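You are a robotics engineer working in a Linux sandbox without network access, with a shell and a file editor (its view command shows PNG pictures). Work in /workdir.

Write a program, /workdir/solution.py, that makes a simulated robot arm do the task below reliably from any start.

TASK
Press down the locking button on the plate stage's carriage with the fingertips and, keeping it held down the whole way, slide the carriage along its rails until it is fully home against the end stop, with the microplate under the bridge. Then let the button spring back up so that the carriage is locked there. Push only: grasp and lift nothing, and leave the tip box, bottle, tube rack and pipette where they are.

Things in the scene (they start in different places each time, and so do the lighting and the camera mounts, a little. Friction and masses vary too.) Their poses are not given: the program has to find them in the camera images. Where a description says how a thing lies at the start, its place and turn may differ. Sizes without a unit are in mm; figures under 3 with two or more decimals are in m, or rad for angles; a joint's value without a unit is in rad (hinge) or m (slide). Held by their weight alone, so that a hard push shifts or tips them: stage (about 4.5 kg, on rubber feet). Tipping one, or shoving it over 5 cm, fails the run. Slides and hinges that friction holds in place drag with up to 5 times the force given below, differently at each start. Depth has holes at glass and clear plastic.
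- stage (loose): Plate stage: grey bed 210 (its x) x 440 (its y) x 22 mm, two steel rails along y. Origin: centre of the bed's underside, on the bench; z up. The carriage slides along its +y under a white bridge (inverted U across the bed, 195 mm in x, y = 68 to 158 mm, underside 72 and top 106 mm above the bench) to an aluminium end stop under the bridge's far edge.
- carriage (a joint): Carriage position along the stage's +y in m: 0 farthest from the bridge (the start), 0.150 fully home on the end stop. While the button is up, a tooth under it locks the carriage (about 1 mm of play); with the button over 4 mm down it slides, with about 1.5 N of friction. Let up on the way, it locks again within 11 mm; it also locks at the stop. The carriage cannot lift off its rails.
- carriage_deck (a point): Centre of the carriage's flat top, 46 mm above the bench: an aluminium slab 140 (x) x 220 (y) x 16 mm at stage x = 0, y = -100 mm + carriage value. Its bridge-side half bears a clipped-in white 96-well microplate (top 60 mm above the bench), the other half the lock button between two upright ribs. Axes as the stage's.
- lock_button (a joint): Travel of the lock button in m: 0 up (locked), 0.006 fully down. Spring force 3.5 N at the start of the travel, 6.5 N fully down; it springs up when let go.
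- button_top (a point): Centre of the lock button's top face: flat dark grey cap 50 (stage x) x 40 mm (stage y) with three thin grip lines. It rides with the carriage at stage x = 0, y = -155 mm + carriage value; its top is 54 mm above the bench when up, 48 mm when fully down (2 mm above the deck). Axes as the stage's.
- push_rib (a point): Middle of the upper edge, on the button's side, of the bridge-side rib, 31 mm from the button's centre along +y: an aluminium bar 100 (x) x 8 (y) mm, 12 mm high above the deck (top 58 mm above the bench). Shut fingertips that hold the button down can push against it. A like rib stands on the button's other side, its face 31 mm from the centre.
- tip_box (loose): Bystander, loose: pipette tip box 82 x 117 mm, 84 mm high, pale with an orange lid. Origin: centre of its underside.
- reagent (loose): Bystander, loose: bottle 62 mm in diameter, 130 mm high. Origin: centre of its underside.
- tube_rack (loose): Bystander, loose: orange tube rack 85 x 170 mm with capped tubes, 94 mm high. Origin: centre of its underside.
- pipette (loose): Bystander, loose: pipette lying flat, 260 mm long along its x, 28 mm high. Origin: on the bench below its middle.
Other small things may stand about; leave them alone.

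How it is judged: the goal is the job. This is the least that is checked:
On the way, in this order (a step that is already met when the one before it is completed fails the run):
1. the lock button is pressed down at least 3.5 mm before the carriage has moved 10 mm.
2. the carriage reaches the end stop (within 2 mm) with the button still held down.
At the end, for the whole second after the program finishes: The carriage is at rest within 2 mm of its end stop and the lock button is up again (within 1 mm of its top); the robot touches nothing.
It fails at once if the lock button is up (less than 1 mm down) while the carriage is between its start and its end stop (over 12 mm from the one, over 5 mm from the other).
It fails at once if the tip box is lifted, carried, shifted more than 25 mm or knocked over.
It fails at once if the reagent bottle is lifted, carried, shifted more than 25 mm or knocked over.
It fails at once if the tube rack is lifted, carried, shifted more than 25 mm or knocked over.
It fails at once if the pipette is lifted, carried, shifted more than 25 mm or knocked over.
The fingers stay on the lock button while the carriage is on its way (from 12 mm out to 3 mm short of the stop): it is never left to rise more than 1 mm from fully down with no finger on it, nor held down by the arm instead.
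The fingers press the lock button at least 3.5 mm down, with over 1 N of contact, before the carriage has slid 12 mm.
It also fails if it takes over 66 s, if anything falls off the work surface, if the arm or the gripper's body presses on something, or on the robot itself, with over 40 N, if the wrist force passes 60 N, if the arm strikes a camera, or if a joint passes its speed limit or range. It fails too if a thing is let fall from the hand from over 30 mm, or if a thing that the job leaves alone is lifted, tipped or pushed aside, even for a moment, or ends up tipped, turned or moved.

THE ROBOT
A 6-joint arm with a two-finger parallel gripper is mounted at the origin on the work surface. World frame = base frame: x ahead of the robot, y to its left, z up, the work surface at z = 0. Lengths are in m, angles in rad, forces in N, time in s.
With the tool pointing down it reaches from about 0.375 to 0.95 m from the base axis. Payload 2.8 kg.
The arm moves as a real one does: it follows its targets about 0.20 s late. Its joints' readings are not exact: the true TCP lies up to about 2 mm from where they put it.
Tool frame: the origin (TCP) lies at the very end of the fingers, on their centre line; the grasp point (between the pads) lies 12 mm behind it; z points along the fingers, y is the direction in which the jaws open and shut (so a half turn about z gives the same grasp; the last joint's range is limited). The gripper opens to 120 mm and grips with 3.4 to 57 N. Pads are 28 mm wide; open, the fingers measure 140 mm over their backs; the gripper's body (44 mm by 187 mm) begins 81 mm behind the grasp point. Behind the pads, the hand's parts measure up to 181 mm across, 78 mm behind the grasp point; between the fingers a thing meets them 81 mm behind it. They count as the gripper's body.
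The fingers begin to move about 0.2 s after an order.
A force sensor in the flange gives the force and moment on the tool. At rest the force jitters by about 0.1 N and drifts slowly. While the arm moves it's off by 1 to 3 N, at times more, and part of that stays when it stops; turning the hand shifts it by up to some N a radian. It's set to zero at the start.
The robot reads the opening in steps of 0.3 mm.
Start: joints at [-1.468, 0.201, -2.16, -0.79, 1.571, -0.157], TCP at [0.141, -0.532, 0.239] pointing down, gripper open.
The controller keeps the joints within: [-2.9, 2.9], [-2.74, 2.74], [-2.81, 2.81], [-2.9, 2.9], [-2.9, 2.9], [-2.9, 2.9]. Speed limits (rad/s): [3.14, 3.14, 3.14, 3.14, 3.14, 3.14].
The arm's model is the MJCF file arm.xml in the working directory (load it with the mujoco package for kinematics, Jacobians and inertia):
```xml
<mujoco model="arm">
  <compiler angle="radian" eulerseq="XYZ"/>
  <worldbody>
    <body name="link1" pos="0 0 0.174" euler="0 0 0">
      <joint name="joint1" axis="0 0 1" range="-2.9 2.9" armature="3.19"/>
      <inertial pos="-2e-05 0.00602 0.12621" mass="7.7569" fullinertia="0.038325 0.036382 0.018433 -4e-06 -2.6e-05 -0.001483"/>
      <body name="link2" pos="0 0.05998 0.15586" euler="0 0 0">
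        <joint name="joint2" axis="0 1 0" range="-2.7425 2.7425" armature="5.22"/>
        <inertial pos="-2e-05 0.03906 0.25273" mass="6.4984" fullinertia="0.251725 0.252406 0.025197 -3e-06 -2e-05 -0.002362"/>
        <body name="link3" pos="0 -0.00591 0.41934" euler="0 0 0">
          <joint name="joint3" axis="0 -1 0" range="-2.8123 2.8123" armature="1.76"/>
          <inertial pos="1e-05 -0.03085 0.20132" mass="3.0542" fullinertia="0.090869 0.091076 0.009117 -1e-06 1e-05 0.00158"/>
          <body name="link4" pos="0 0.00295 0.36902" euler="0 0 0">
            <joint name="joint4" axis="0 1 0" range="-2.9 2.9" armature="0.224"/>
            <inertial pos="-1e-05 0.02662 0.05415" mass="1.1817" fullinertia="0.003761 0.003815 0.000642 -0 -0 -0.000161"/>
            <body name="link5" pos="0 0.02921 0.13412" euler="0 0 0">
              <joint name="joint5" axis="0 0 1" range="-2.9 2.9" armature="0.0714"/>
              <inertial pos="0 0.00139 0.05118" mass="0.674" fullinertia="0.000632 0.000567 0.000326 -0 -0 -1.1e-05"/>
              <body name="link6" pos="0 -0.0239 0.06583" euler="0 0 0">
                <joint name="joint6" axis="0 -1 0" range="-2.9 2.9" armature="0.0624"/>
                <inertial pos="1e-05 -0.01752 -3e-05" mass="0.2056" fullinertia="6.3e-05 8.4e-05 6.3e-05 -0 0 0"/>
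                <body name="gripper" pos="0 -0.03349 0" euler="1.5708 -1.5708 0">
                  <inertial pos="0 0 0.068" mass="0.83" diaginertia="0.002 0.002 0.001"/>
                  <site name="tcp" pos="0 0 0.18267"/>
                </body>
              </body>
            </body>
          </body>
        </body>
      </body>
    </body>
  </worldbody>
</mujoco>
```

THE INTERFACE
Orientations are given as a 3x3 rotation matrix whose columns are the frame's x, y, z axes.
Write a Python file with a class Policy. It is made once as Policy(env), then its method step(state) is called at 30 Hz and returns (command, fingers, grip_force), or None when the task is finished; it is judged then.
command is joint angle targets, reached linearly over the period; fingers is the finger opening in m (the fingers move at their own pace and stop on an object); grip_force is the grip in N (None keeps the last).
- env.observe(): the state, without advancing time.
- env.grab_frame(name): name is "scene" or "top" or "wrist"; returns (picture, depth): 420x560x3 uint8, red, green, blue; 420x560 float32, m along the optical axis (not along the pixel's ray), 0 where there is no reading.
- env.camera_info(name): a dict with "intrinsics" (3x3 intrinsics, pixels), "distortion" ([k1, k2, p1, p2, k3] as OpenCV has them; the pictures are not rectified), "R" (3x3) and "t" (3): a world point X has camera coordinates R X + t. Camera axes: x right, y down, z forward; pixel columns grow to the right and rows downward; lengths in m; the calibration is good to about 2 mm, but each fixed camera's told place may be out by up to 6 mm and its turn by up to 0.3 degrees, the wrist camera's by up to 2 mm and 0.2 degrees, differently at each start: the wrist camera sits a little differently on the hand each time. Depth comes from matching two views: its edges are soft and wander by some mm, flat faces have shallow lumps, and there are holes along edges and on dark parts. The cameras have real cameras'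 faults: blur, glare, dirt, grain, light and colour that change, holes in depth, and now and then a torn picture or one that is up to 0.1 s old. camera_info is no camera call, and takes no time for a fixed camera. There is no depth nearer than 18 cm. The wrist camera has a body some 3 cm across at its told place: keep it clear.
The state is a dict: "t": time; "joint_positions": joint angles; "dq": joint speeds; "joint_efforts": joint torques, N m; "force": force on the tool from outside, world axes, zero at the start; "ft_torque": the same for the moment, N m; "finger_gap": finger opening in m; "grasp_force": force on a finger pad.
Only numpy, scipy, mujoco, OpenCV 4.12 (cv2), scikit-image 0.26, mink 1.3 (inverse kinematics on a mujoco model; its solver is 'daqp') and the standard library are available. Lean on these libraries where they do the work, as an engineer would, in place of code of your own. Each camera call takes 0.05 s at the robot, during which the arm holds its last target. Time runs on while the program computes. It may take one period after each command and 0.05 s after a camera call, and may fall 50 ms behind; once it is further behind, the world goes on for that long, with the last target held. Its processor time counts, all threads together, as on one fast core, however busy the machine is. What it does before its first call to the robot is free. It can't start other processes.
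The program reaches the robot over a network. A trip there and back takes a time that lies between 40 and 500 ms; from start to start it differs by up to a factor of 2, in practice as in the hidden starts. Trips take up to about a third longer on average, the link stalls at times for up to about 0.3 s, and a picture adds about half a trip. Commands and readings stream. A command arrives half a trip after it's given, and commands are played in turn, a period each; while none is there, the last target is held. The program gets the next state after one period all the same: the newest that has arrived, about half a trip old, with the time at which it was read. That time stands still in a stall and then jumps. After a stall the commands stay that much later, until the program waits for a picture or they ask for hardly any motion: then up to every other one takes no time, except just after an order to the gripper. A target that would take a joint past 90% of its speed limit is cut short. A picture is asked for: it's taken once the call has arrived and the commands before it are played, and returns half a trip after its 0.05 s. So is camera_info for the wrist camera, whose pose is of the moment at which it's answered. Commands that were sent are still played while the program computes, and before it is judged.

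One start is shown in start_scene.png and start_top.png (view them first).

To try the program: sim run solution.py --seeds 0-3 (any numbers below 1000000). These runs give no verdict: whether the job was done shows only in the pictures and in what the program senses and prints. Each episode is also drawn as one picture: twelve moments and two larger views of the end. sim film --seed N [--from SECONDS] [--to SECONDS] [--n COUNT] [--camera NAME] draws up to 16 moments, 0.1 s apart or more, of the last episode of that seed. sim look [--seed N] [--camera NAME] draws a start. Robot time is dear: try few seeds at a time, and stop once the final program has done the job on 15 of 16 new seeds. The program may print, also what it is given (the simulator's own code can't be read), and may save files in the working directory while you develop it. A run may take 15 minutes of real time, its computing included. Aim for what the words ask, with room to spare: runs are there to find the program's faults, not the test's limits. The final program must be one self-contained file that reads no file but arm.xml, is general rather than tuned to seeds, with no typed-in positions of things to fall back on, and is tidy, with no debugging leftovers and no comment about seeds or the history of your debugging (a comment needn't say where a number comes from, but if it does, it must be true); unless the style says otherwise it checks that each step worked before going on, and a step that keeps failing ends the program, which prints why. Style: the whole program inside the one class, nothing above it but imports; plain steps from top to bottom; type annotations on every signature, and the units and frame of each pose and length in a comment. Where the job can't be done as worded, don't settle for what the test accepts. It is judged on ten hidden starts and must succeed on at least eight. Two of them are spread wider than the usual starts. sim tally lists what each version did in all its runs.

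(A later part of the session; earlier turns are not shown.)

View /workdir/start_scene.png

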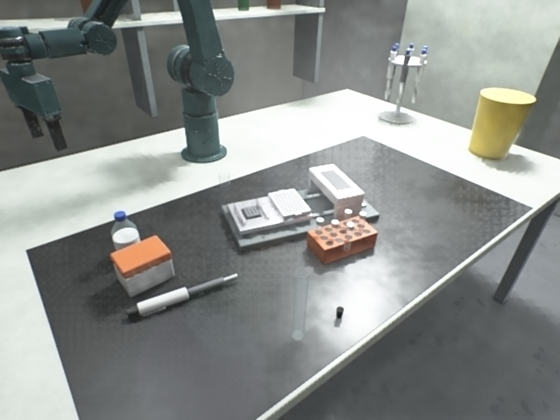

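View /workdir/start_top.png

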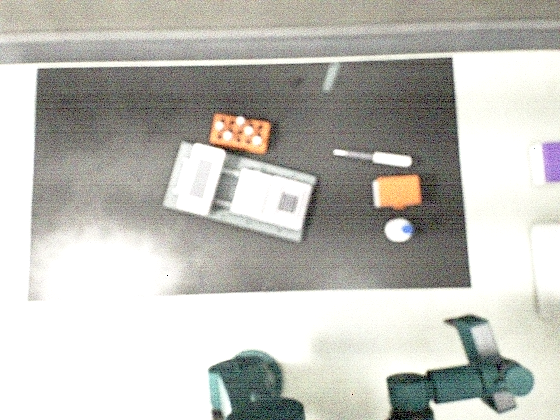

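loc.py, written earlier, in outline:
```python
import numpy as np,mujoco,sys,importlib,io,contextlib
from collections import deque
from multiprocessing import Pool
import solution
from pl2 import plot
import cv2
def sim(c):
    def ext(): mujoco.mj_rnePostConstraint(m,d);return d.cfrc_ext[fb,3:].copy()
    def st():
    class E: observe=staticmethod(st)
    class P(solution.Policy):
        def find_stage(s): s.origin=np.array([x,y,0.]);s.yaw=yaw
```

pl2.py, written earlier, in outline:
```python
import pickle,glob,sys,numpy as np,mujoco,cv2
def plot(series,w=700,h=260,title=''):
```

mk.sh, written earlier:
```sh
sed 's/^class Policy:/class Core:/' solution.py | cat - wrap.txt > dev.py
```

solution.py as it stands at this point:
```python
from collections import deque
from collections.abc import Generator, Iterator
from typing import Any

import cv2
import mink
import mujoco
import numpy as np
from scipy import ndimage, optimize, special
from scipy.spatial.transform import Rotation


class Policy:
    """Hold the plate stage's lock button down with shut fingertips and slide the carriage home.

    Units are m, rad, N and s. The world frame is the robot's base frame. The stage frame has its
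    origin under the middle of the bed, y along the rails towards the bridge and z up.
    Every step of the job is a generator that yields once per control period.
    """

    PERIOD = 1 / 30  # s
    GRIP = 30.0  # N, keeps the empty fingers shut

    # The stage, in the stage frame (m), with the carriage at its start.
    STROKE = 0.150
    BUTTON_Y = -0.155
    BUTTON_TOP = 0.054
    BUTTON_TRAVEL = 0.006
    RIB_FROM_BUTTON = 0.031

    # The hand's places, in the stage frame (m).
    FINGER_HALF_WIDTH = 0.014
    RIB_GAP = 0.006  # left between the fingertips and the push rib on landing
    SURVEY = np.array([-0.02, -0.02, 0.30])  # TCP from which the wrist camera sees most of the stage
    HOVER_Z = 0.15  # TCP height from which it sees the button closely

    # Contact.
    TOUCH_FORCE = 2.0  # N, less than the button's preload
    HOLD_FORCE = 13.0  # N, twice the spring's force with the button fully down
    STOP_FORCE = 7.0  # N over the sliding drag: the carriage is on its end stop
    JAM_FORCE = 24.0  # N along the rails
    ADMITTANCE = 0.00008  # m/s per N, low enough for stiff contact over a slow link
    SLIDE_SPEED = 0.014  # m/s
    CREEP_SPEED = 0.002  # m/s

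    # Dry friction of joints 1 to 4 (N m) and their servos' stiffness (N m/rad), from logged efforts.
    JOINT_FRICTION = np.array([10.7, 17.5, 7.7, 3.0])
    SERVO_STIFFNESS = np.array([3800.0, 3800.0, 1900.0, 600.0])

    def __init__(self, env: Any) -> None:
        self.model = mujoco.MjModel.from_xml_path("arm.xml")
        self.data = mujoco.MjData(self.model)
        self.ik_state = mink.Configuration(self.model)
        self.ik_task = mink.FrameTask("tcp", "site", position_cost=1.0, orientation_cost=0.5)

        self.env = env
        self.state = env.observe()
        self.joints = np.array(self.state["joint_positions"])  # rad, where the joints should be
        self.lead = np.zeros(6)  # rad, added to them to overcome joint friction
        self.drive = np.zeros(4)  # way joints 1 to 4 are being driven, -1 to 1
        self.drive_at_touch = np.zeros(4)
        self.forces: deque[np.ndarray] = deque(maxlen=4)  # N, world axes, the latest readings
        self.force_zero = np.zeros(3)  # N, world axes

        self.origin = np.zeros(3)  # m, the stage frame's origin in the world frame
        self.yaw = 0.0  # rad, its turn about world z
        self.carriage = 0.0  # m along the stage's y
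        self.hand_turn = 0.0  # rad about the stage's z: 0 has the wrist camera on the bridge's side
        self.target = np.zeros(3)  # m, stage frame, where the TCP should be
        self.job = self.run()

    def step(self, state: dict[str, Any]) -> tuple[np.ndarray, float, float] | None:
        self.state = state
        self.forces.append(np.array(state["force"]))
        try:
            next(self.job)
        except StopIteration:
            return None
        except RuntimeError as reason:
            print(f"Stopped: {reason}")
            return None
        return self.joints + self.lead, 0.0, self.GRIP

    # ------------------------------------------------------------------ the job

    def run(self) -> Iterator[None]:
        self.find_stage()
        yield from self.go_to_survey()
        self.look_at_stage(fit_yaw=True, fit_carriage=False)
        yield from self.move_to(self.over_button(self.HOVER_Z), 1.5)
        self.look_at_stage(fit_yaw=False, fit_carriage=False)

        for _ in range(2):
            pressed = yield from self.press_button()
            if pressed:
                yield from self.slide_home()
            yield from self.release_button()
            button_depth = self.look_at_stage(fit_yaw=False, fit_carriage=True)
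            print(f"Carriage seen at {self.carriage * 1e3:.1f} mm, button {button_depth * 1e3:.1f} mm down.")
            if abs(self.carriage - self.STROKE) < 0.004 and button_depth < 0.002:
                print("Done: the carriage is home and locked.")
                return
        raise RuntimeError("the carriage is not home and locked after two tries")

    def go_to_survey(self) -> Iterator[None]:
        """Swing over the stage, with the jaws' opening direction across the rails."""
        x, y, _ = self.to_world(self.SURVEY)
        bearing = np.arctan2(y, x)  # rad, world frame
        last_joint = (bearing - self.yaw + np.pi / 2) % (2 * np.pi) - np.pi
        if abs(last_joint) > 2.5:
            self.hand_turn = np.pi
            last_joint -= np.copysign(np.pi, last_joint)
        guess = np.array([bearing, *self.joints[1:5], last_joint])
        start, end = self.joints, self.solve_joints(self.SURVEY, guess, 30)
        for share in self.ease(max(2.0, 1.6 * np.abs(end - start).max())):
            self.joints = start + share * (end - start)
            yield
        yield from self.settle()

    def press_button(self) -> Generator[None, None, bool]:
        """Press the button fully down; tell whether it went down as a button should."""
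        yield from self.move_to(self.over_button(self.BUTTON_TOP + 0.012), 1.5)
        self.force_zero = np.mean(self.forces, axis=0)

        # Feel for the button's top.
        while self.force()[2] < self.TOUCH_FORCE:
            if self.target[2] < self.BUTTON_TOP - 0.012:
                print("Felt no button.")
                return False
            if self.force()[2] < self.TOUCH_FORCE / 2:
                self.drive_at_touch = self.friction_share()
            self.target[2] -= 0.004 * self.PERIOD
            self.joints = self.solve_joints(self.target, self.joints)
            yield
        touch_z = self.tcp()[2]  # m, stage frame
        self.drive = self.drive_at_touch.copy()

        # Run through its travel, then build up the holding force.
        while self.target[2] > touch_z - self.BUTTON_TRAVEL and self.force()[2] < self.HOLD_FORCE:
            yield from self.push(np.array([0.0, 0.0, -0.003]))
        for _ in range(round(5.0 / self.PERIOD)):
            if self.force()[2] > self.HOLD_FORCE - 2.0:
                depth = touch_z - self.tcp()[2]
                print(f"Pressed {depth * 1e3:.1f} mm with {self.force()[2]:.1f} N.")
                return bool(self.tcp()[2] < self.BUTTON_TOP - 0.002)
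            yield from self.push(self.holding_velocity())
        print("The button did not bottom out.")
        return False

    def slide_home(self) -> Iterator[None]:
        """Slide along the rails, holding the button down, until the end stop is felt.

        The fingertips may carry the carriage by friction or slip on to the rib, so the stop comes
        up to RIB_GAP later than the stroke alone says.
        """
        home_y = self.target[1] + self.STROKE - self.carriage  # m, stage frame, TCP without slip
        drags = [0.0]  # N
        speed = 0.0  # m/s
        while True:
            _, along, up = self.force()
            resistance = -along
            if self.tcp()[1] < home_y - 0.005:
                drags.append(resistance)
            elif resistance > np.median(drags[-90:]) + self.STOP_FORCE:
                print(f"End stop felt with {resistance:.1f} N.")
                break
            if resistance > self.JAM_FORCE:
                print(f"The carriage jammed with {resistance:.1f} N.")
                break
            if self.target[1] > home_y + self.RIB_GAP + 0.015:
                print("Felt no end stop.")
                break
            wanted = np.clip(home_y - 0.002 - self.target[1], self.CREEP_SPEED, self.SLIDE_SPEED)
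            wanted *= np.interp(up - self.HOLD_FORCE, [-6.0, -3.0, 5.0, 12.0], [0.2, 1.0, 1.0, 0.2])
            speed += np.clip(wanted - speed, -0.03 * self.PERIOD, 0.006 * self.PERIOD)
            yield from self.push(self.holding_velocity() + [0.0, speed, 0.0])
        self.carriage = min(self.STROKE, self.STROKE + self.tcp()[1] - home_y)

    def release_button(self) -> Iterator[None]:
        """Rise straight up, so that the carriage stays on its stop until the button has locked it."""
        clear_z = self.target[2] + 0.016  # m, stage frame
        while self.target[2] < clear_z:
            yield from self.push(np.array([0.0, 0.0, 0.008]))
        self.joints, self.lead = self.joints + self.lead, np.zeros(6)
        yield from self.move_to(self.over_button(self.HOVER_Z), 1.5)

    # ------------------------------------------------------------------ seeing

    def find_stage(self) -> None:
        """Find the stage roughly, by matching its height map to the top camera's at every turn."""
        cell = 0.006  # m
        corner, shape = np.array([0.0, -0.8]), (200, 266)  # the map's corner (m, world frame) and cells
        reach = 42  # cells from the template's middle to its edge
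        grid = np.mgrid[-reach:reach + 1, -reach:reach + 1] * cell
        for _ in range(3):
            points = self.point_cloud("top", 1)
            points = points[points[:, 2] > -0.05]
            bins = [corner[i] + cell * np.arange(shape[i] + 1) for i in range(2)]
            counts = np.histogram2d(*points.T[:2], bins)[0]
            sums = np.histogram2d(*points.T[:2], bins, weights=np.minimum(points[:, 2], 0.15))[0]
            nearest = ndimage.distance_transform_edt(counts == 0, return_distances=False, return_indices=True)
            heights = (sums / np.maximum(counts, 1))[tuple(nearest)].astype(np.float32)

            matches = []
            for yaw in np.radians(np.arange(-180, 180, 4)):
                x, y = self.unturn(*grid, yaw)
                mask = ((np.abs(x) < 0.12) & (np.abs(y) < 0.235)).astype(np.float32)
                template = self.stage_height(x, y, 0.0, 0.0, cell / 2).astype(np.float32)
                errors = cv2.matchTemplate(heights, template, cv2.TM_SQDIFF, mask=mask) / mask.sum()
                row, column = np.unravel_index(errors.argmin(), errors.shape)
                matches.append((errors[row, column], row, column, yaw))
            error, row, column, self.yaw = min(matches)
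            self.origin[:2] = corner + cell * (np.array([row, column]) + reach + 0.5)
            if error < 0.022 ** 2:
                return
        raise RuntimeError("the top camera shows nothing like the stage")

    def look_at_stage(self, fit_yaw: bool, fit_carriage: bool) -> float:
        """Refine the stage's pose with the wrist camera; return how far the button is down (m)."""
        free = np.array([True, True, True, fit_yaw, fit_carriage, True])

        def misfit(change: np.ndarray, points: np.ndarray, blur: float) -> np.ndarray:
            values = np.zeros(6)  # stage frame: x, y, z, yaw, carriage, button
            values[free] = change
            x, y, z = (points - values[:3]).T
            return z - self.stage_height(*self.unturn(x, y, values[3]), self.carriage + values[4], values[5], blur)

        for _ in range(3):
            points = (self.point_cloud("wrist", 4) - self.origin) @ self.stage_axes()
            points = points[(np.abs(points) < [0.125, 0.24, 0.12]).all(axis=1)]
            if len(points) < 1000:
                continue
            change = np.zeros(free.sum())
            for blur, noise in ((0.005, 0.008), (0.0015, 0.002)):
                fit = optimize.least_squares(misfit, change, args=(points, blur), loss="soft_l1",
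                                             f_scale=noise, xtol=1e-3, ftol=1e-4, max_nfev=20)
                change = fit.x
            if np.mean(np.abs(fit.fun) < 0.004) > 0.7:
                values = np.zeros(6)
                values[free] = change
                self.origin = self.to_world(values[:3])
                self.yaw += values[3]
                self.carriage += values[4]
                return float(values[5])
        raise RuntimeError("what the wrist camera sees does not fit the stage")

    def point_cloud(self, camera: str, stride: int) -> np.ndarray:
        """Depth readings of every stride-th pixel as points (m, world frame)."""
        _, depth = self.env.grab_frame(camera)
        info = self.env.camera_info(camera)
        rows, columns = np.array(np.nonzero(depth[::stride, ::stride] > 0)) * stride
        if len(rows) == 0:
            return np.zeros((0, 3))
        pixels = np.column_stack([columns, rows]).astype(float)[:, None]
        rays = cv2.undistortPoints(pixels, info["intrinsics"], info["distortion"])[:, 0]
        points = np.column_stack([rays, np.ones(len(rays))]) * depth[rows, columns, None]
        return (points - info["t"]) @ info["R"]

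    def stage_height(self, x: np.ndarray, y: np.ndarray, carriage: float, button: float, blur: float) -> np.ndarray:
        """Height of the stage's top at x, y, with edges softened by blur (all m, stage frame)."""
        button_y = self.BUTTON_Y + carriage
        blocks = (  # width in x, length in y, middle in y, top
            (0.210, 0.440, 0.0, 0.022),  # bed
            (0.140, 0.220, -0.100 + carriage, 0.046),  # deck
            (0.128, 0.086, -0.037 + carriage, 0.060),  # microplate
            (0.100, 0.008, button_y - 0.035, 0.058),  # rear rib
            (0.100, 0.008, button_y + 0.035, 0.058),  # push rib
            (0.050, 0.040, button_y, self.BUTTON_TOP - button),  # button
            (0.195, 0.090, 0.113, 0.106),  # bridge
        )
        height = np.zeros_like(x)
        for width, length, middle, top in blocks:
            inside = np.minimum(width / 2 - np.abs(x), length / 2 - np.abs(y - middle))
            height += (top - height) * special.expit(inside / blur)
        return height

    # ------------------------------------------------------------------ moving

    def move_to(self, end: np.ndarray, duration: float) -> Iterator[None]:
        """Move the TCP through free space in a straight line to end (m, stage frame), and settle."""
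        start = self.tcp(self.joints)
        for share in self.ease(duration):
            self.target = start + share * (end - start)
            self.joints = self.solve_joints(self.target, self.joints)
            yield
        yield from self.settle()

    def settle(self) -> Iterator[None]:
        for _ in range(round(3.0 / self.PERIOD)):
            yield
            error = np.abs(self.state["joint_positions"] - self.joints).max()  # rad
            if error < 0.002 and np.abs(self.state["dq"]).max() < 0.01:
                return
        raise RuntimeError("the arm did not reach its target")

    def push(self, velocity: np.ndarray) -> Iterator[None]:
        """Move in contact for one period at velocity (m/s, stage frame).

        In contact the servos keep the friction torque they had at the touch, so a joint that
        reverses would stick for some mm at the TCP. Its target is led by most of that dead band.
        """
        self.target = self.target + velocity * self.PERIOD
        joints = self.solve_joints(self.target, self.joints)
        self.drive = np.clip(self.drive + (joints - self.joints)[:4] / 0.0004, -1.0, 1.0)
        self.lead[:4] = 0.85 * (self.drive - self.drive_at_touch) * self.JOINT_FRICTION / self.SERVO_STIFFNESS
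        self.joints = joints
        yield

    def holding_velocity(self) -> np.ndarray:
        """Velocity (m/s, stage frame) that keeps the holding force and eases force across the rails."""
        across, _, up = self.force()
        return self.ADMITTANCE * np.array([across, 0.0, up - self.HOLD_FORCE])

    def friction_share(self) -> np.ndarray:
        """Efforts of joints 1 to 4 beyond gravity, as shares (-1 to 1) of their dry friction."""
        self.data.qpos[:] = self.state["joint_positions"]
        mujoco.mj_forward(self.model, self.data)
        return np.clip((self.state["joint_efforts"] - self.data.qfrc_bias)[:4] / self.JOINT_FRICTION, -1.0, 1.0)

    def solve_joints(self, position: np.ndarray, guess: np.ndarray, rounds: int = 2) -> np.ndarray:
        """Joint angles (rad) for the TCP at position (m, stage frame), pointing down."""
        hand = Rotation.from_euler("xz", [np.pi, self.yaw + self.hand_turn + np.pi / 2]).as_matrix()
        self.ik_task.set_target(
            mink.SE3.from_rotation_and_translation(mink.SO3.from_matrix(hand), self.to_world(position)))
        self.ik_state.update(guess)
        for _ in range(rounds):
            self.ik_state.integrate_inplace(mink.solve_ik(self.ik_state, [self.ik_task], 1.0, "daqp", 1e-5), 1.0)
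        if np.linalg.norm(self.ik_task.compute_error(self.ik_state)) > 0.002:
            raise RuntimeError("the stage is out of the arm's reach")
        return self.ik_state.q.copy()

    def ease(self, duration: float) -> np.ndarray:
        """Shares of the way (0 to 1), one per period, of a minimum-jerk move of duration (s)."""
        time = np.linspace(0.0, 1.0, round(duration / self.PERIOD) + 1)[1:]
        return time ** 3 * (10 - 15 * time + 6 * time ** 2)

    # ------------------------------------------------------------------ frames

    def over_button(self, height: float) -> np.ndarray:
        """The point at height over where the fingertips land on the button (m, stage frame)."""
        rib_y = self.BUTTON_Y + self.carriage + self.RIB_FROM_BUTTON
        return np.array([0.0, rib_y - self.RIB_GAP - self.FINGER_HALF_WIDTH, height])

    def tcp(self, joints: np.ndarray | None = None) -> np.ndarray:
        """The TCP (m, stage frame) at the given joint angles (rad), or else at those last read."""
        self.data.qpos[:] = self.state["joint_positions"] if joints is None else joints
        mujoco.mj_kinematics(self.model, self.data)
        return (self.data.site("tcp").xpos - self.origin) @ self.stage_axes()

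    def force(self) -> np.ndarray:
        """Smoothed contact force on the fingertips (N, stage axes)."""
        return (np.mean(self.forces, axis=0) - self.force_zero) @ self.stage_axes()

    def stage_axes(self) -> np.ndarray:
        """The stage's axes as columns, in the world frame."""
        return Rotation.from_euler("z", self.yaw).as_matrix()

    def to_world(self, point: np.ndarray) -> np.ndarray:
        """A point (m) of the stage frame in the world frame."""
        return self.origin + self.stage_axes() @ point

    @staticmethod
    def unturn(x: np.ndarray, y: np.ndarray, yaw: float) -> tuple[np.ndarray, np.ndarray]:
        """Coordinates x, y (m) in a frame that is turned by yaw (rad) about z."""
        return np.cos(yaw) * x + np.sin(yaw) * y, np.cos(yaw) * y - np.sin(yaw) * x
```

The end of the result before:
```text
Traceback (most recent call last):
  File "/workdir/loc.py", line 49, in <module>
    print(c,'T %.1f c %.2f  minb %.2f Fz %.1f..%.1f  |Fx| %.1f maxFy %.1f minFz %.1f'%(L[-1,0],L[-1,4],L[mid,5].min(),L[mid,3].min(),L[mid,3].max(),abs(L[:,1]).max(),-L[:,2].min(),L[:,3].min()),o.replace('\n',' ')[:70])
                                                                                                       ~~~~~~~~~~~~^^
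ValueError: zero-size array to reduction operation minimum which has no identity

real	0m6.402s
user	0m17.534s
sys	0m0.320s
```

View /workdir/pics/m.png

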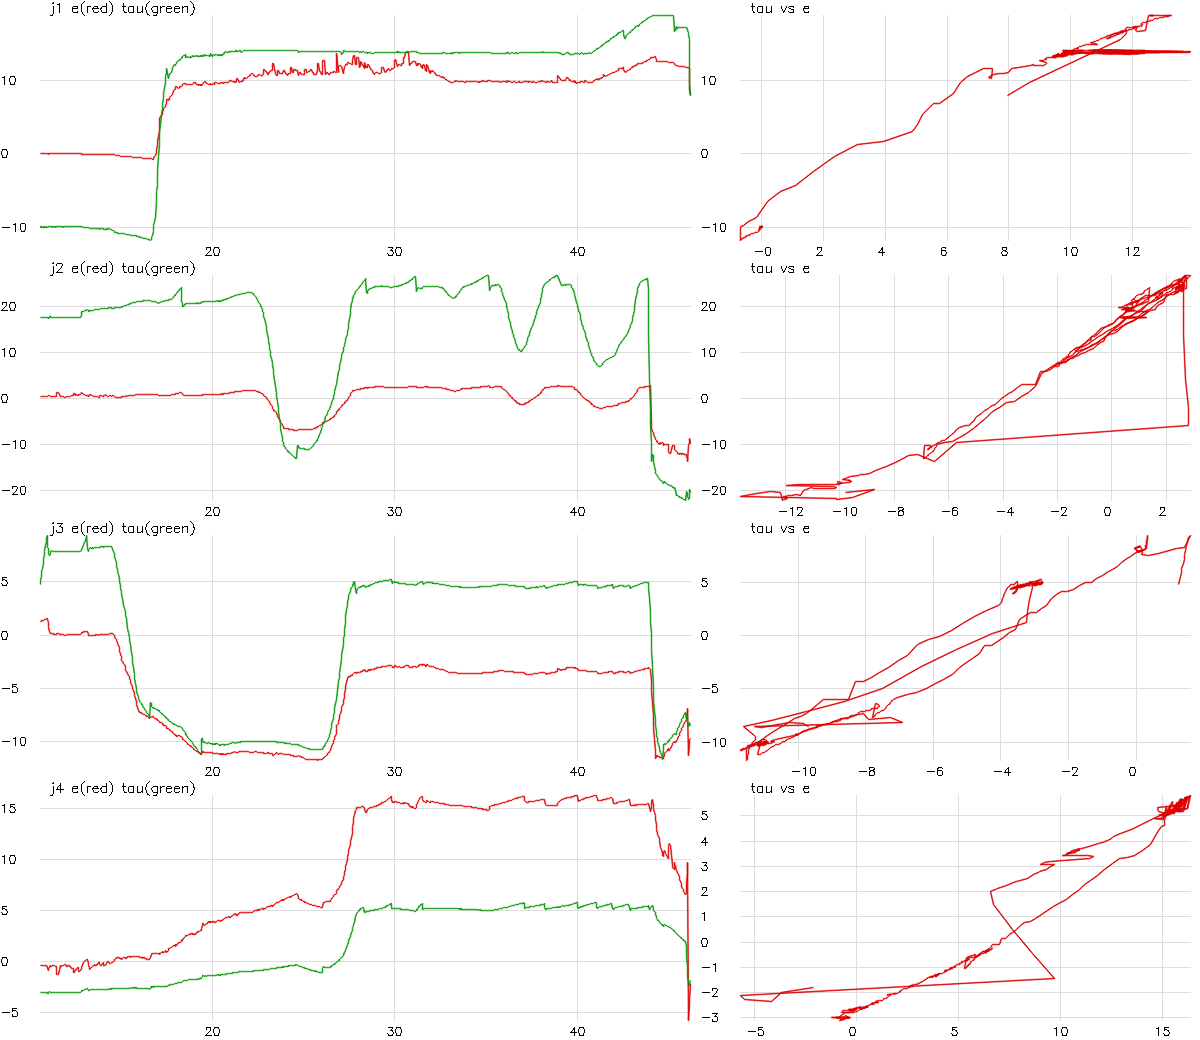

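```bash
cd /workdir; OMP_NUM_THREADS=1 python -c "
from loc import *
np.set_printoptions(precision=2,suppress=True)
L,o=sim(CASES[0]);print(o);print(L[::20])"
```

```text
The button did not bottom out.
Carriage seen at -0.0 mm, button 0.0 mm down.
The button did not bottom out.
Carriage seen at -0.0 mm, button 0.0 mm down.
Stopped: the carriage is not home and locked after two tries

[[ 0.03  0.    0.    0.    0.   -0.01]
 [ 0.7   0.    0.    0.    0.   -0.01]
 [ 1.37  0.    0.    0.    0.   -0.01]
 [ 2.03  0.    0.    0.    0.   -0.01]
 [ 2.7   0.    0.    0.    0.   -0.01]
 [ 3.37  0.    0.    0.    0.   -0.01]
 [ 4.03  0.    0.    0.    0.   -0.01]
 [ 4.7   0.    0.    0.    0.   -0.01]
 [ 5.37  0.    0.    0.    0.   -0.01]
 [ 6.03  0.    0.    0.    0.   -0.01]
 [ 6.7   0.    0.    0.    0.   -0.01]
 [ 7.37  0.    0.    0.    0.   -0.01]
 [ 8.03  0.    0.    0.    0.   -0.01]
 [ 8.7   0.    0.    0.    0.   -0.01]
 [ 9.37  0.    0.    0.    0.   -0.01]
 [10.04  0.    0.    0.    0.   -0.01]
 [10.7  -1.37  0.39  2.92 -0.    0.  ]
 [11.37 -2.6   0.61  4.61 -0.01  2.22]
 [12.04 -3.09  0.73  5.56 -0.02  4.12]
 [12.7  -3.27  0.79  6.3  -0.03  5.59]
 [13.37 -3.55  0.87  6.44 -0.03  5.88]
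 [14.04 -4.68  1.19  7.96 -0.03  6.  ]
 [14.7  -5.92  1.59  9.82 -0.03  6.01]
 [15.37 -5.25  1.88 10.13 -0.03  6.01]
 [16.04 -4.51  2.14 10.22 -0.03  6.01]
 [16.7  -3.92  2.36 10.4  -0.03  6.01]
 [17.37 -3.52  2.58 10.74 -0.03  6.01]
 [18.04 -1.24  2.19  4.92 -0.03  2.75]
 [18.7   0.    0.    0.   -0.02 -0.01]
 [19.37  0.    0.    0.   -0.02 -0.01]
 [20.04  0.    0.    0.   -0.02 -0.01]
 [20.7   0.    0.    0.   -0.02 -0.01]
 [21.37  0.    0.    0.   -0.02 -0.01]
 [22.04  0.    0.    0.   -0.02 -0.01]
 [22.7   0.    0.    0.   -0.02 -0.01]
 [23.37  0.    0.    0.   -0.02 -0.01]
 [24.04  0.    0.    0.   -0.02 -0.01]
 [24.7   0.    0.    0.   -0.02 -0.01]
 [25.37  0.    0.    0.   -0.02 -0.01]
 [26.04  0.    0.    0.   -0.02 -0.01]
 [26.71 -1.92  0.53  3.71 -0.02  0.41]
 [27.37 -2.71  0.73  4.81 -0.03  2.63]
 [28.04 -3.2   0.86  5.76 -0.03  4.53]
 [28.71 -3.37  0.9   6.38 -0.03  5.77]
 [29.37 -3.92  1.05  6.95 -0.03  6.  ]
 [30.04 -5.77  1.57  9.43 -0.03  6.01]
 [30.71 -5.85  1.6  10.26 -0.03  6.01]
 [31.37 -4.95  1.36 10.07 -0.03  6.01]
 [32.04 -4.31  1.19 10.16 -0.03  6.01]
 [32.71 -3.87  1.07 10.44 -0.03  6.01]
 [33.37 -3.42  0.95 10.75 -0.03  6.01]
 [34.04 -1.13  0.32  4.49 -0.02  1.98]
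 [34.71  0.    0.    0.   -0.02 -0.01]
 [35.37  0.    0.    0.   -0.02 -0.01]
 [36.04  0.    0.    0.   -0.02 -0.01]
 [36.71  0.    0.    0.   -0.02 -0.01]
 [37.37  0.    0.    0.   -0.02 -0.01]
 [38.04  0.    0.    0.   -0.02 -0.01]]
```

```bash
cd /workdir; python - <<'E'
s=open('solution.py').read()
def rep(a,b):
    global s
    assert s.count(a)==1,a
    s=s.replace(a,b)
def between(a,b,new):
    global s
    i=s.index(a);j=s.index(b,i);s=s[:i]+new+s[j:]
rep("np.array([10.7, 17.5, 7.7, 3.0])","np.array([10.0, 17.0, 7.7, 3.0])")
rep("np.array([3800.0, 3800.0, 1900.0, 600.0])","np.array([2300.0, 4000.0, 1850.0, 560.0])")
rep("    STOP_FORCE = 7.0 ","    USUAL_DRAG = 5.0  # N, of the carriage on its rails\n    STOP_FORCE = 6.0 ")
rep("CREEP_SPEED = 0.002 ","CREEP_SPEED = 0.0025 ")
rep("        self.forces: deque","        self.load = np.zeros(3)  # N, stage axes, the force the fingertips are meant to exert\n        self.forces: deque")
rep("rad, added to them to overcome joint friction","rad, added to them in contact, against friction and load")
between("        # Run through its travel","    def slide_home",'''        # Run through its travel while the holding force builds up, then trim that force.
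        bottom = np.array([*self.target[:2], touch_z - self.BUTTON_TRAVEL])  # m, stage frame
        yield from self.push_to(bottom, np.array([0.0, 0.0, -self.HOLD_FORCE]), 2.0)
        for _ in range(round(5.0 / self.PERIOD)):
            if self.force()[2] > self.HOLD_FORCE - 3.0:
                print(f"Pressed {(touch_z - self.tcp()[2]) * 1e3:.1f} mm with {self.force()[2]:.1f} N.")
                return bool(self.tcp()[2] < self.BUTTON_TOP - 0.002)
            yield from self.hold_down(0.0)
        print("The button did not bottom out.")
        return False

''')
rep("            yield from self.push(self.holding_velocity() + [0.0, speed, 0.0])\n","            self.load[1] = min(self.USUAL_DRAG, self.load[1] + self.USUAL_DRAG * self.PERIOD)\n            yield from self.hold_down(speed)\n")
between("    def release_button","        self.joints, self.lead =",'''    def release_button(self) -> Iterator[None]:
        """Ease the push, never pulling back, then rise, so that the carriage locks on its stop."""
        eased = self.target.copy()  # m, stage frame
        eased[1] = min(eased[1], self.tcp()[1] + 0.003)
        yield from self.push_to(eased, self.load * [0.0, 0.0, 1.0], 1.0)
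        yield from self.push_to(eased + [0.0, 0.0, 0.015], np.zeros(3), 2.0)
''')
between("    def push(self","    def friction_share",'''    def push_to(self, end: np.ndarray, load: np.ndarray, duration: float) -> Iterator[None]:
        """In contact, go evenly to end (m, stage frame) and load (N, stage axes) in duration (s)."""
        count = round(duration / self.PERIOD)
        for self.target, self.load in zip(np.linspace(self.target, end, count), np.linspace(self.load, load, count)):
            yield from self.push()

    def hold_down(self, speed: float) -> Iterator[None]:
        """For one period, regulate the holding force and move along the rails at speed (m/s)."""
        climb = self.ADMITTANCE * (self.force()[2] - self.HOLD_FORCE)  # m/s
        self.target = self.target + np.array([0.0, speed, climb]) * self.PERIOD
        yield from self.push()

    def push(self) -> Iterator[None]:
        """Command the target and the load for one period of contact.

        In contact the servos act as springs about the friction torque they had at the touch: a
        joint gives under load, and sticks for some mm at the TCP when it reverses. Each joint's
        target is led by the load's torque and by most of the change in its friction torque.
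        """
        joints = self.solve_joints(self.target, self.joints)
        self.drive = np.clip(self.drive + (joints - self.joints)[:4] / 0.0004, -1.0, 1.0)
        self.joints = joints
        jacobian = np.zeros((3, 6))
        mujoco.mj_jacSite(self.model, self.ik_state.data, jacobian, None, self.model.site("tcp").id)
        load = (jacobian.T @ self.stage_axes() @ self.load)[:4]  # N m
        friction = 0.85 * (self.drive - self.drive_at_touch) * self.JOINT_FRICTION  # N m
        self.lead[:4] = (load + friction) / self.SERVO_STIFFNESS
        yield

''')
open('solution.py','w').write(s)
E
OMP_NUM_THREADS=1 python loc.py
```

View /workdir/pics/m.png

```text
(0.545, 0.074, 0, 1, 7, 0.3, 1) T 39.2 c 150.02  minb 6.01 Fz 8.9..16.9  |Fx| 2.7 maxFy 14.8 minFz -3.5 Pressed 6.2 mm with 10.1 N. End stop felt with 13.4 N. Carriage seen a
(0.455, 0.125, 18.6, 1, 7, 0.3, 1) T 39.3 c 150.01  minb 6.01 Fz 8.1..16.3  |Fx| 5.3 maxFy 14.7 minFz -4.5 Pressed 6.2 mm with 10.2 N. End stop felt with 13.0 N. Carriage seen a
(0.55, 0.1, -45, 1, 7, 0.4, 1) T 35.6 c 150.02  minb 6.01 Fz 10.3..19.7  |Fx| 9.5 maxFy 18.4 minFz 0.0 Pressed 6.2 mm with 10.4 N. End stop felt with 13.7 N. Carriage seen a
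(0.6, 0.0, 45, 1, 7, 0.4, 1) T 39.4 c 150.01  minb 6.02 Fz 11.8..13.4  |Fx| 7.9 maxFy 18.1 minFz -8.6 Pressed 6.2 mm with 10.0 N. End stop felt with 13.5 N. Carriage seen a
(0.68, 0.15, -20, 0.6, 4, 0.2, 1) T 36.6 c 150.01  minb 6.02 Fz 13.0..14.2  |Fx| 5.6 maxFy 12.4 minFz -1.4 Pressed 6.2 mm with 10.1 N. End stop felt with 9.9 N. Carriage seen at
(0.5, 0.2, -25, 1.5, 2, 0.5, 1) T 36.2 c 150.01  minb 6.01 Fz 9.5..17.5  |Fx| 9.6 maxFy 13.2 minFz 0.0 Pressed 6.2 mm with 10.2 N. End stop felt with 8.3 N. Carriage seen at
(0.65, -0.1, 10, 1.5, 3, 0.3, 1.2) T 35.6 c 150.01  minb 6.02 Fz 13.4..17.4  |Fx| 6.8 maxFy 10.0 minFz 0.0 Pressed 6.2 mm with 10.1 N. End stop felt with 9.1 N. Carriage seen at
(0.48, -0.05, -30, 0.7, 7, 0.5, 0.8) T 40.0 c 150.02  minb 6.02 Fz 11.2..16.8  |Fx| 4.9 maxFy 15.9 minFz -1.7 Pressed 6.2 mm with 10.2 N. End stop felt with 13.3 N. Carriage seen a
```

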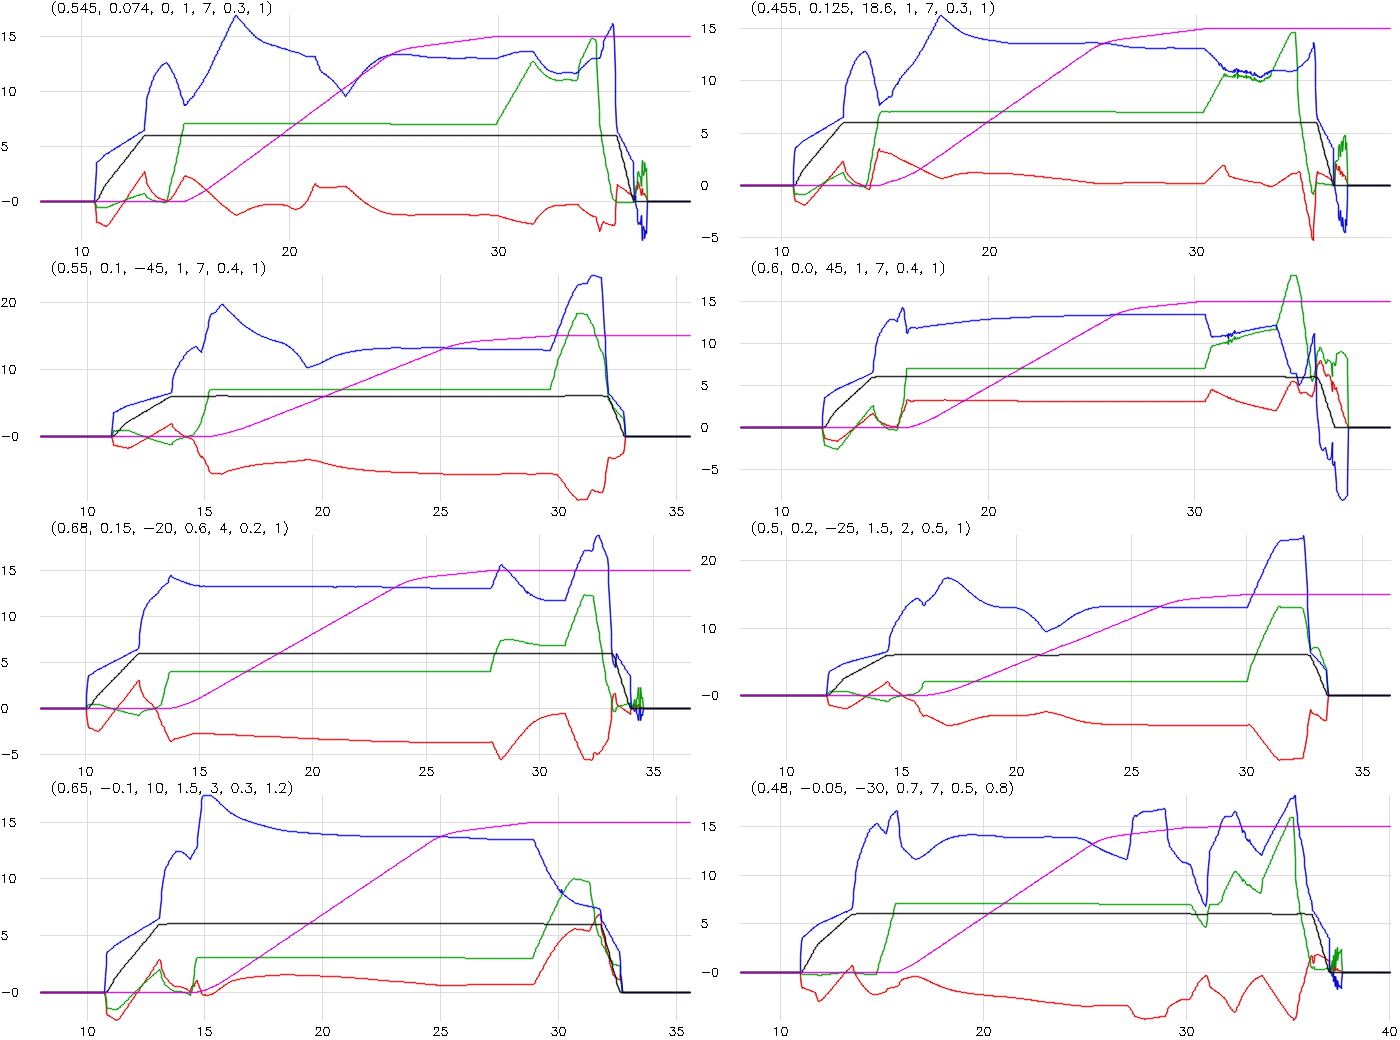

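```bash
cd /workdir; python - <<'E'
s=open('solution.py').read()
def rep(a,b):
    global s
    assert s.count(a)==1,a
    s=s.replace(a,b)
rep("HOLD_FORCE = 13.0  # N, twice","HOLD_FORCE = 14.0  # N, about twice")
rep("self.HOLD_FORCE - 3.0:","self.HOLD_FORCE - 4.0:")
rep("""                return
        raise RuntimeError("the carriage is not home and locked after two tries")""","""                return
            if self.state["t"] > self.LAST_TRY_BY:
                break
        raise RuntimeError("the carriage is not seen home and locked, and no try or time is left")""")
rep("    GRIP = 30.0","    LAST_TRY_BY = 43.0  # s, a later try would not end within the time allowed\n    GRIP = 30.0")
open('solution.py','w').write(s)
E
cat > pl3.py <<'E'
import pickle,glob,sys,numpy as np,cv2
from pl2 import plot
ims=[]
for fn in sorted(glob.glob('data/r_*'))[-int(sys.argv[1]):]:
    d=pickle.load(open(fn,'rb'));L=[l for l in d['log'] if l['ph'] in('press_button','slide_home','release_button') and l['tcp'][2]<.064]
    t=np.array([l['st']['t'] for l in L]);f=np.array([l['f'] for l in L]);p=np.array([l['tcp'] for l in L])*1e3;s=np.array([l['ph']=='slide_home' for l in L])
    z0=p[s,2][0];mid=s&(p[:,1]<3)
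    print(fn[5:],d['origin'][:2].round(3),'yaw %.0f  Fz %.1f..%.1f  z-z0 %.2f..%.2f  drag %.1f  maxFy %.1f |Fx| %.1f minFz %.1f travel %.1f'%(np.degrees(d['yaw']),f[mid,2].min(),f[mid,2].max(),p[mid,2].min()-z0,p[mid,2].max()-z0,-np.median(f[mid,1]),-f[:,1].min(),abs(f[:,0]).max(),f[:,2].min(),p[s,1][-1]-p[s,1][0]))
    ims.append(plot([(t,f[:,0]),(t,-f[:,1]),(t,f[:,2]),(t,np.minimum(p[:,2]-z0,10)),(t,(p[:,1]+144)/10)],title=fn[5:]+' Fx red, Fy green, Fz blue, z black, y/10 magenta'))
if len(ims)%2: ims.append(ims[-1]*0)
cv2.imwrite('pics/m.png',np.vstack([np.hstack(ims[i:i+2]) for i in range(0,len(ims),2)]))
E
sh mk.sh; sim run dev.py --seeds 4-7; python pl3.py 4
```

View /workdir/pics/m.png

```text
seed 4: ran (42.33 s, 0.4 s of it while the program computed)
  peaks (forces smoothed over 0.04 s; joint_speed as a share of its limit): {'wrist_N': 30.89, 'joint_speed': 0.37}
  printed:
    look 3.9 [483.8  71.3  -2. ] -17.96 0.0 2.2
    look 7.6 [482.5  70.9  -2.3] -17.96 0.0 0.3
    Pressed 6.0 mm with 10.3 N.
    End stop felt with 11.7 N.
    look 39.7 [482.8  69.6  -2.4] -17.96 151.4 0.1
    Carriage seen at 151.4 mm, button 0.1 mm down.
    Done: the carriage is home and locked.
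    /workdir/data/r_1799215220.68_483.pkl
seed 5: ran (41.18 s, 0.47 s of it while the program computed)
  peaks (forces smoothed over 0.04 s; joint_speed as a share of its limit): {'wrist_N': 30.15, 'joint_speed': 0.36}
  printed:
    look 4.2 [604.  196.5  -2.9] -15.41 0.0 0.2
    look 7.6 [603.3 195.4  -2.6] -15.41 0.0 0.5
    Pressed 5.9 mm with 10.6 N.
    End stop felt with 11.8 N.
    look 38.5 [603.  194.1  -2.7] -15.41 151.4 0.3
    Carriage seen at 151.4 mm, button 0.3 mm down.
    Done: the carriage is home and locked.
    /workdir/data/r_1799215217.86_603.pkl
seed 6: ran (40.02 s, 0.42 s of it while the program computed)
  peaks (forces smoothed over 0.04 s; joint_speed as a share of its limit): {'wrist_N': 27.01, 'joint_speed': 0.37}
  printed:
    look 3.7 [6.02e+02 7.95e+01 5.00e-01] -23.07 0.0 -0.0
    look 6.5 [6.006e+02 7.880e+01 2.000e-01] -23.07 0.0 0.4
    Pressed 5.9 mm with 10.0 N.
    End stop felt with 11.7 N.
    look 37.7 [6.011e+02 7.730e+01 2.000e-01] -23.07 151.4 0.2
    Carriage seen at 151.4 mm, button 0.2 mm down.
    Done: the carriage is home and locked.
    /workdir/data/r_1799215215.39_601.pkl
seed 7: ran (42.93 s, 0.66 s of it while the program computed)
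  peaks (forces smoothed over 0.04 s; joint_speed as a share of its limit): {'wrist_N': 24.29, 'joint_speed': 0.37}
  printed:
    look 4.2 [537.9 198.7   2.4] 2.9 0.0 -2.8
    look 7.6 [536.7 197.7   1.2] 2.9 0.0 0.3
    Pressed 6.1 mm with 10.2 N.
    End stop felt with 14.0 N.
    look 40.4 [537.6 196.5   1.1] 2.9 151.6 0.0
    Carriage seen at 151.6 mm, button 0.0 mm down.
    Done: the carriage is home and locked.
    /workdir/data/r_1799215220.55_538.pkl
seed 4 drawn, picture: /workdir/pics/film_8_4.png
seed 5 drawn, picture: /workdir/pics/film_8_5.png
seed 6 drawn, picture: /workdir/pics/film_8_6.png
seed 7 drawn, picture: /workdir/pics/film_8_7.png
4 run
r_1799215215.39_601.pkl [0.601 0.077] yaw -23  Fz 10.0..17.6  z-z0 -0.20..0.00  drag 5.5  maxFy 13.6 |Fx| 8.8 minFz -0.6 travel 150.5
r_1799215217.86_603.pkl [0.603 0.194] yaw -15  Fz 10.6..17.1  z-z0 -0.21..0.00  drag 5.7  maxFy 14.8 |Fx| 10.5 minFz -1.5 travel 150.5
r_1799215220.55_538.pkl [0.538 0.196] yaw 3  Fz 9.6..16.2  z-z0 -0.15..0.00  drag 7.9  maxFy 16.0 |Fx| 7.7 minFz -0.7 travel 150.7
r_1799215220.68_483.pkl [0.483 0.07 ] yaw -18  Fz 8.0..19.3  z-z0 -0.18..0.00  drag 5.4  maxFy 14.8 |Fx| 7.8 minFz -1.7 travel 150.6
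```

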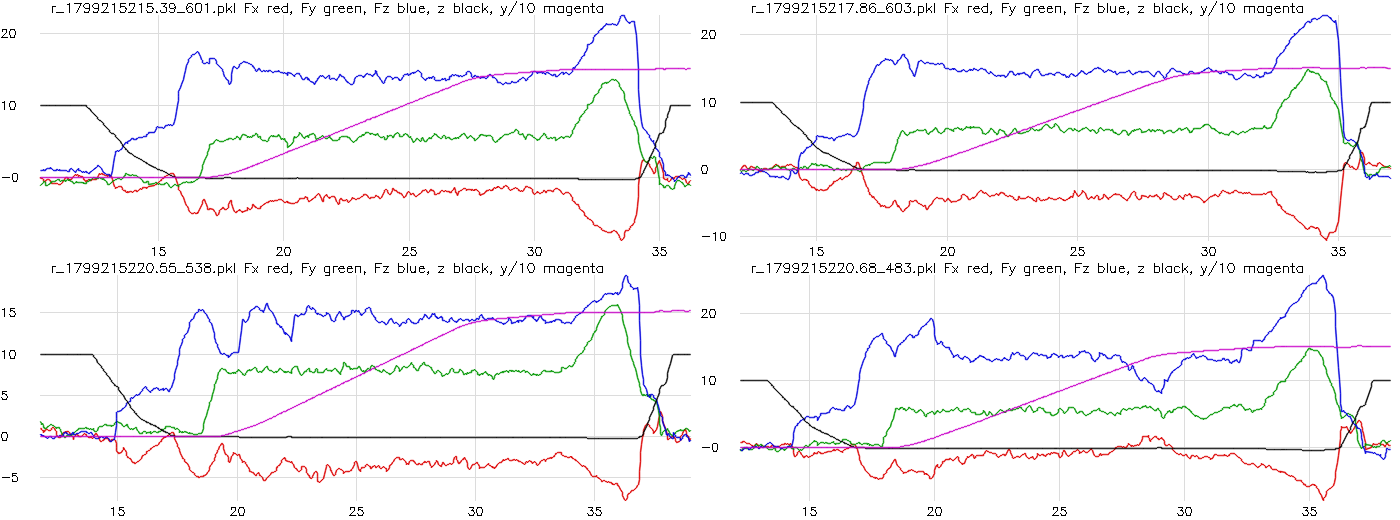

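```bash
cd /workdir; cat > off2.py <<'E'
import pickle,glob,numpy as np,time
src=open('solution.py').read().replace("            if error < 0.022","            print(' coarse',round(error**.5,4),'best wrong',round(min(m[0] for m in matches if abs((m[3]-self.yaw+np.pi)%(2*np.pi)-np.pi)>.5)**.5,4),self.origin[:2].round(3),np.degrees(self.yaw).round(),end='')\n            if error < 0.022").replace("            if np.mean(np.abs(fit","            print('  inl %.2f n %d'%(np.mean(np.abs(fit.fun)<.004),len(points)),end='')\n            if np.mean(np.abs(fit")
g={};exec(src,g);Policy=g['Policy']
for fn in sorted(glob.glob('data/r_*')):
    d=pickle.load(open(fn,'rb'))
    class E:
        i=-1
        def observe(s): return d['log'][0]['st']
        def grab_frame(s,n): s.i+=1;return d['frames'][s.i][1]
        def camera_info(s,n): return d['frames'][s.i][2]
    p=Policy(E());p.find_stage();p.look_at_stage(True,False);p.look_at_stage(False,False);p.carriage=.15;p.look_at_stage(False,True)
    L=[l for l in d['log'] if l['ph']=='press_button' and l['tg'][2]<.0659];k=[i for i,l in enumerate(L) if l['f'][2]>2][0]
    pre=np.array([l['f'][2] for l in L[:k-5]]);print('  touch z %.1f  pre %.1f..%.1f'%(L[k]['tcp'][2]*1e3,pre.min(),pre.max()))
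# basin of the fine fit
for dx,dy,a in((.02,0,6),(0,.02,-6),(-.02,-.02,6),(.025,-.025,-8)):
    e=E();e.i=0;p=Policy(e);p.origin=d['origin']+[dx,dy,0];p.yaw=d['yaw']+np.radians(a);p.look_at_stage(True,False);print((p.origin-d['origin']).round(4),np.degrees(p.yaw-d['yaw']).round(2))
E
python off2.py
```

View /workdir/pics/film_8_5.png

```text
 coarse 0.0101 best wrong 0.0276 [0.543 0.085] 0.0  inl 0.89 n 4213  inl 0.94 n 5916  inl 0.94 n 7442  touch z 54.7  pre -0.4..1.4
 coarse 0.0098 best wrong 0.0313 [0.459 0.127] 20.0  inl 0.89 n 4226  inl 0.94 n 5995  inl 0.94 n 7517  touch z 52.1  pre -1.1..0.1
 coarse 0.0088 best wrong 0.029 [0.603 0.085] -24.0  inl 0.90 n 4274  inl 0.93 n 6099  inl 0.94 n 7663  touch z 52.9  pre 0.0..1.6
 coarse 0.0104 best wrong 0.0285 [0.609 0.199] -16.0  inl 0.89 n 4018  inl 0.94 n 5892  inl 0.94 n 7270  touch z 55.6  pre -1.5..0.0
 coarse 0.0109 best wrong 0.0301 [0.537 0.199] 0.0  inl 0.91 n 4222  inl 0.95 n 6010  inl 0.94 n 7562  touch z 52.1  pre -0.7..0.6
 coarse 0.009 best wrong 0.0283 [0.483 0.079] -20.0  inl 0.90 n 4204  inl 0.94 n 6071  inl 0.94 n 7533  touch z 55.6  pre -0.5..0.8
  inl 0.88 n 4364[0.0012 0.0017 0.0004] 0.08
  inl 0.91 n 4214[0.0009 0.0018 0.0003] -0.03
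  inl 0.91 n 4527[0.0009 0.0018 0.0004] 0.04
  inl 0.86 n 4487[0.0025 0.0012 0.0005] -0.48
```

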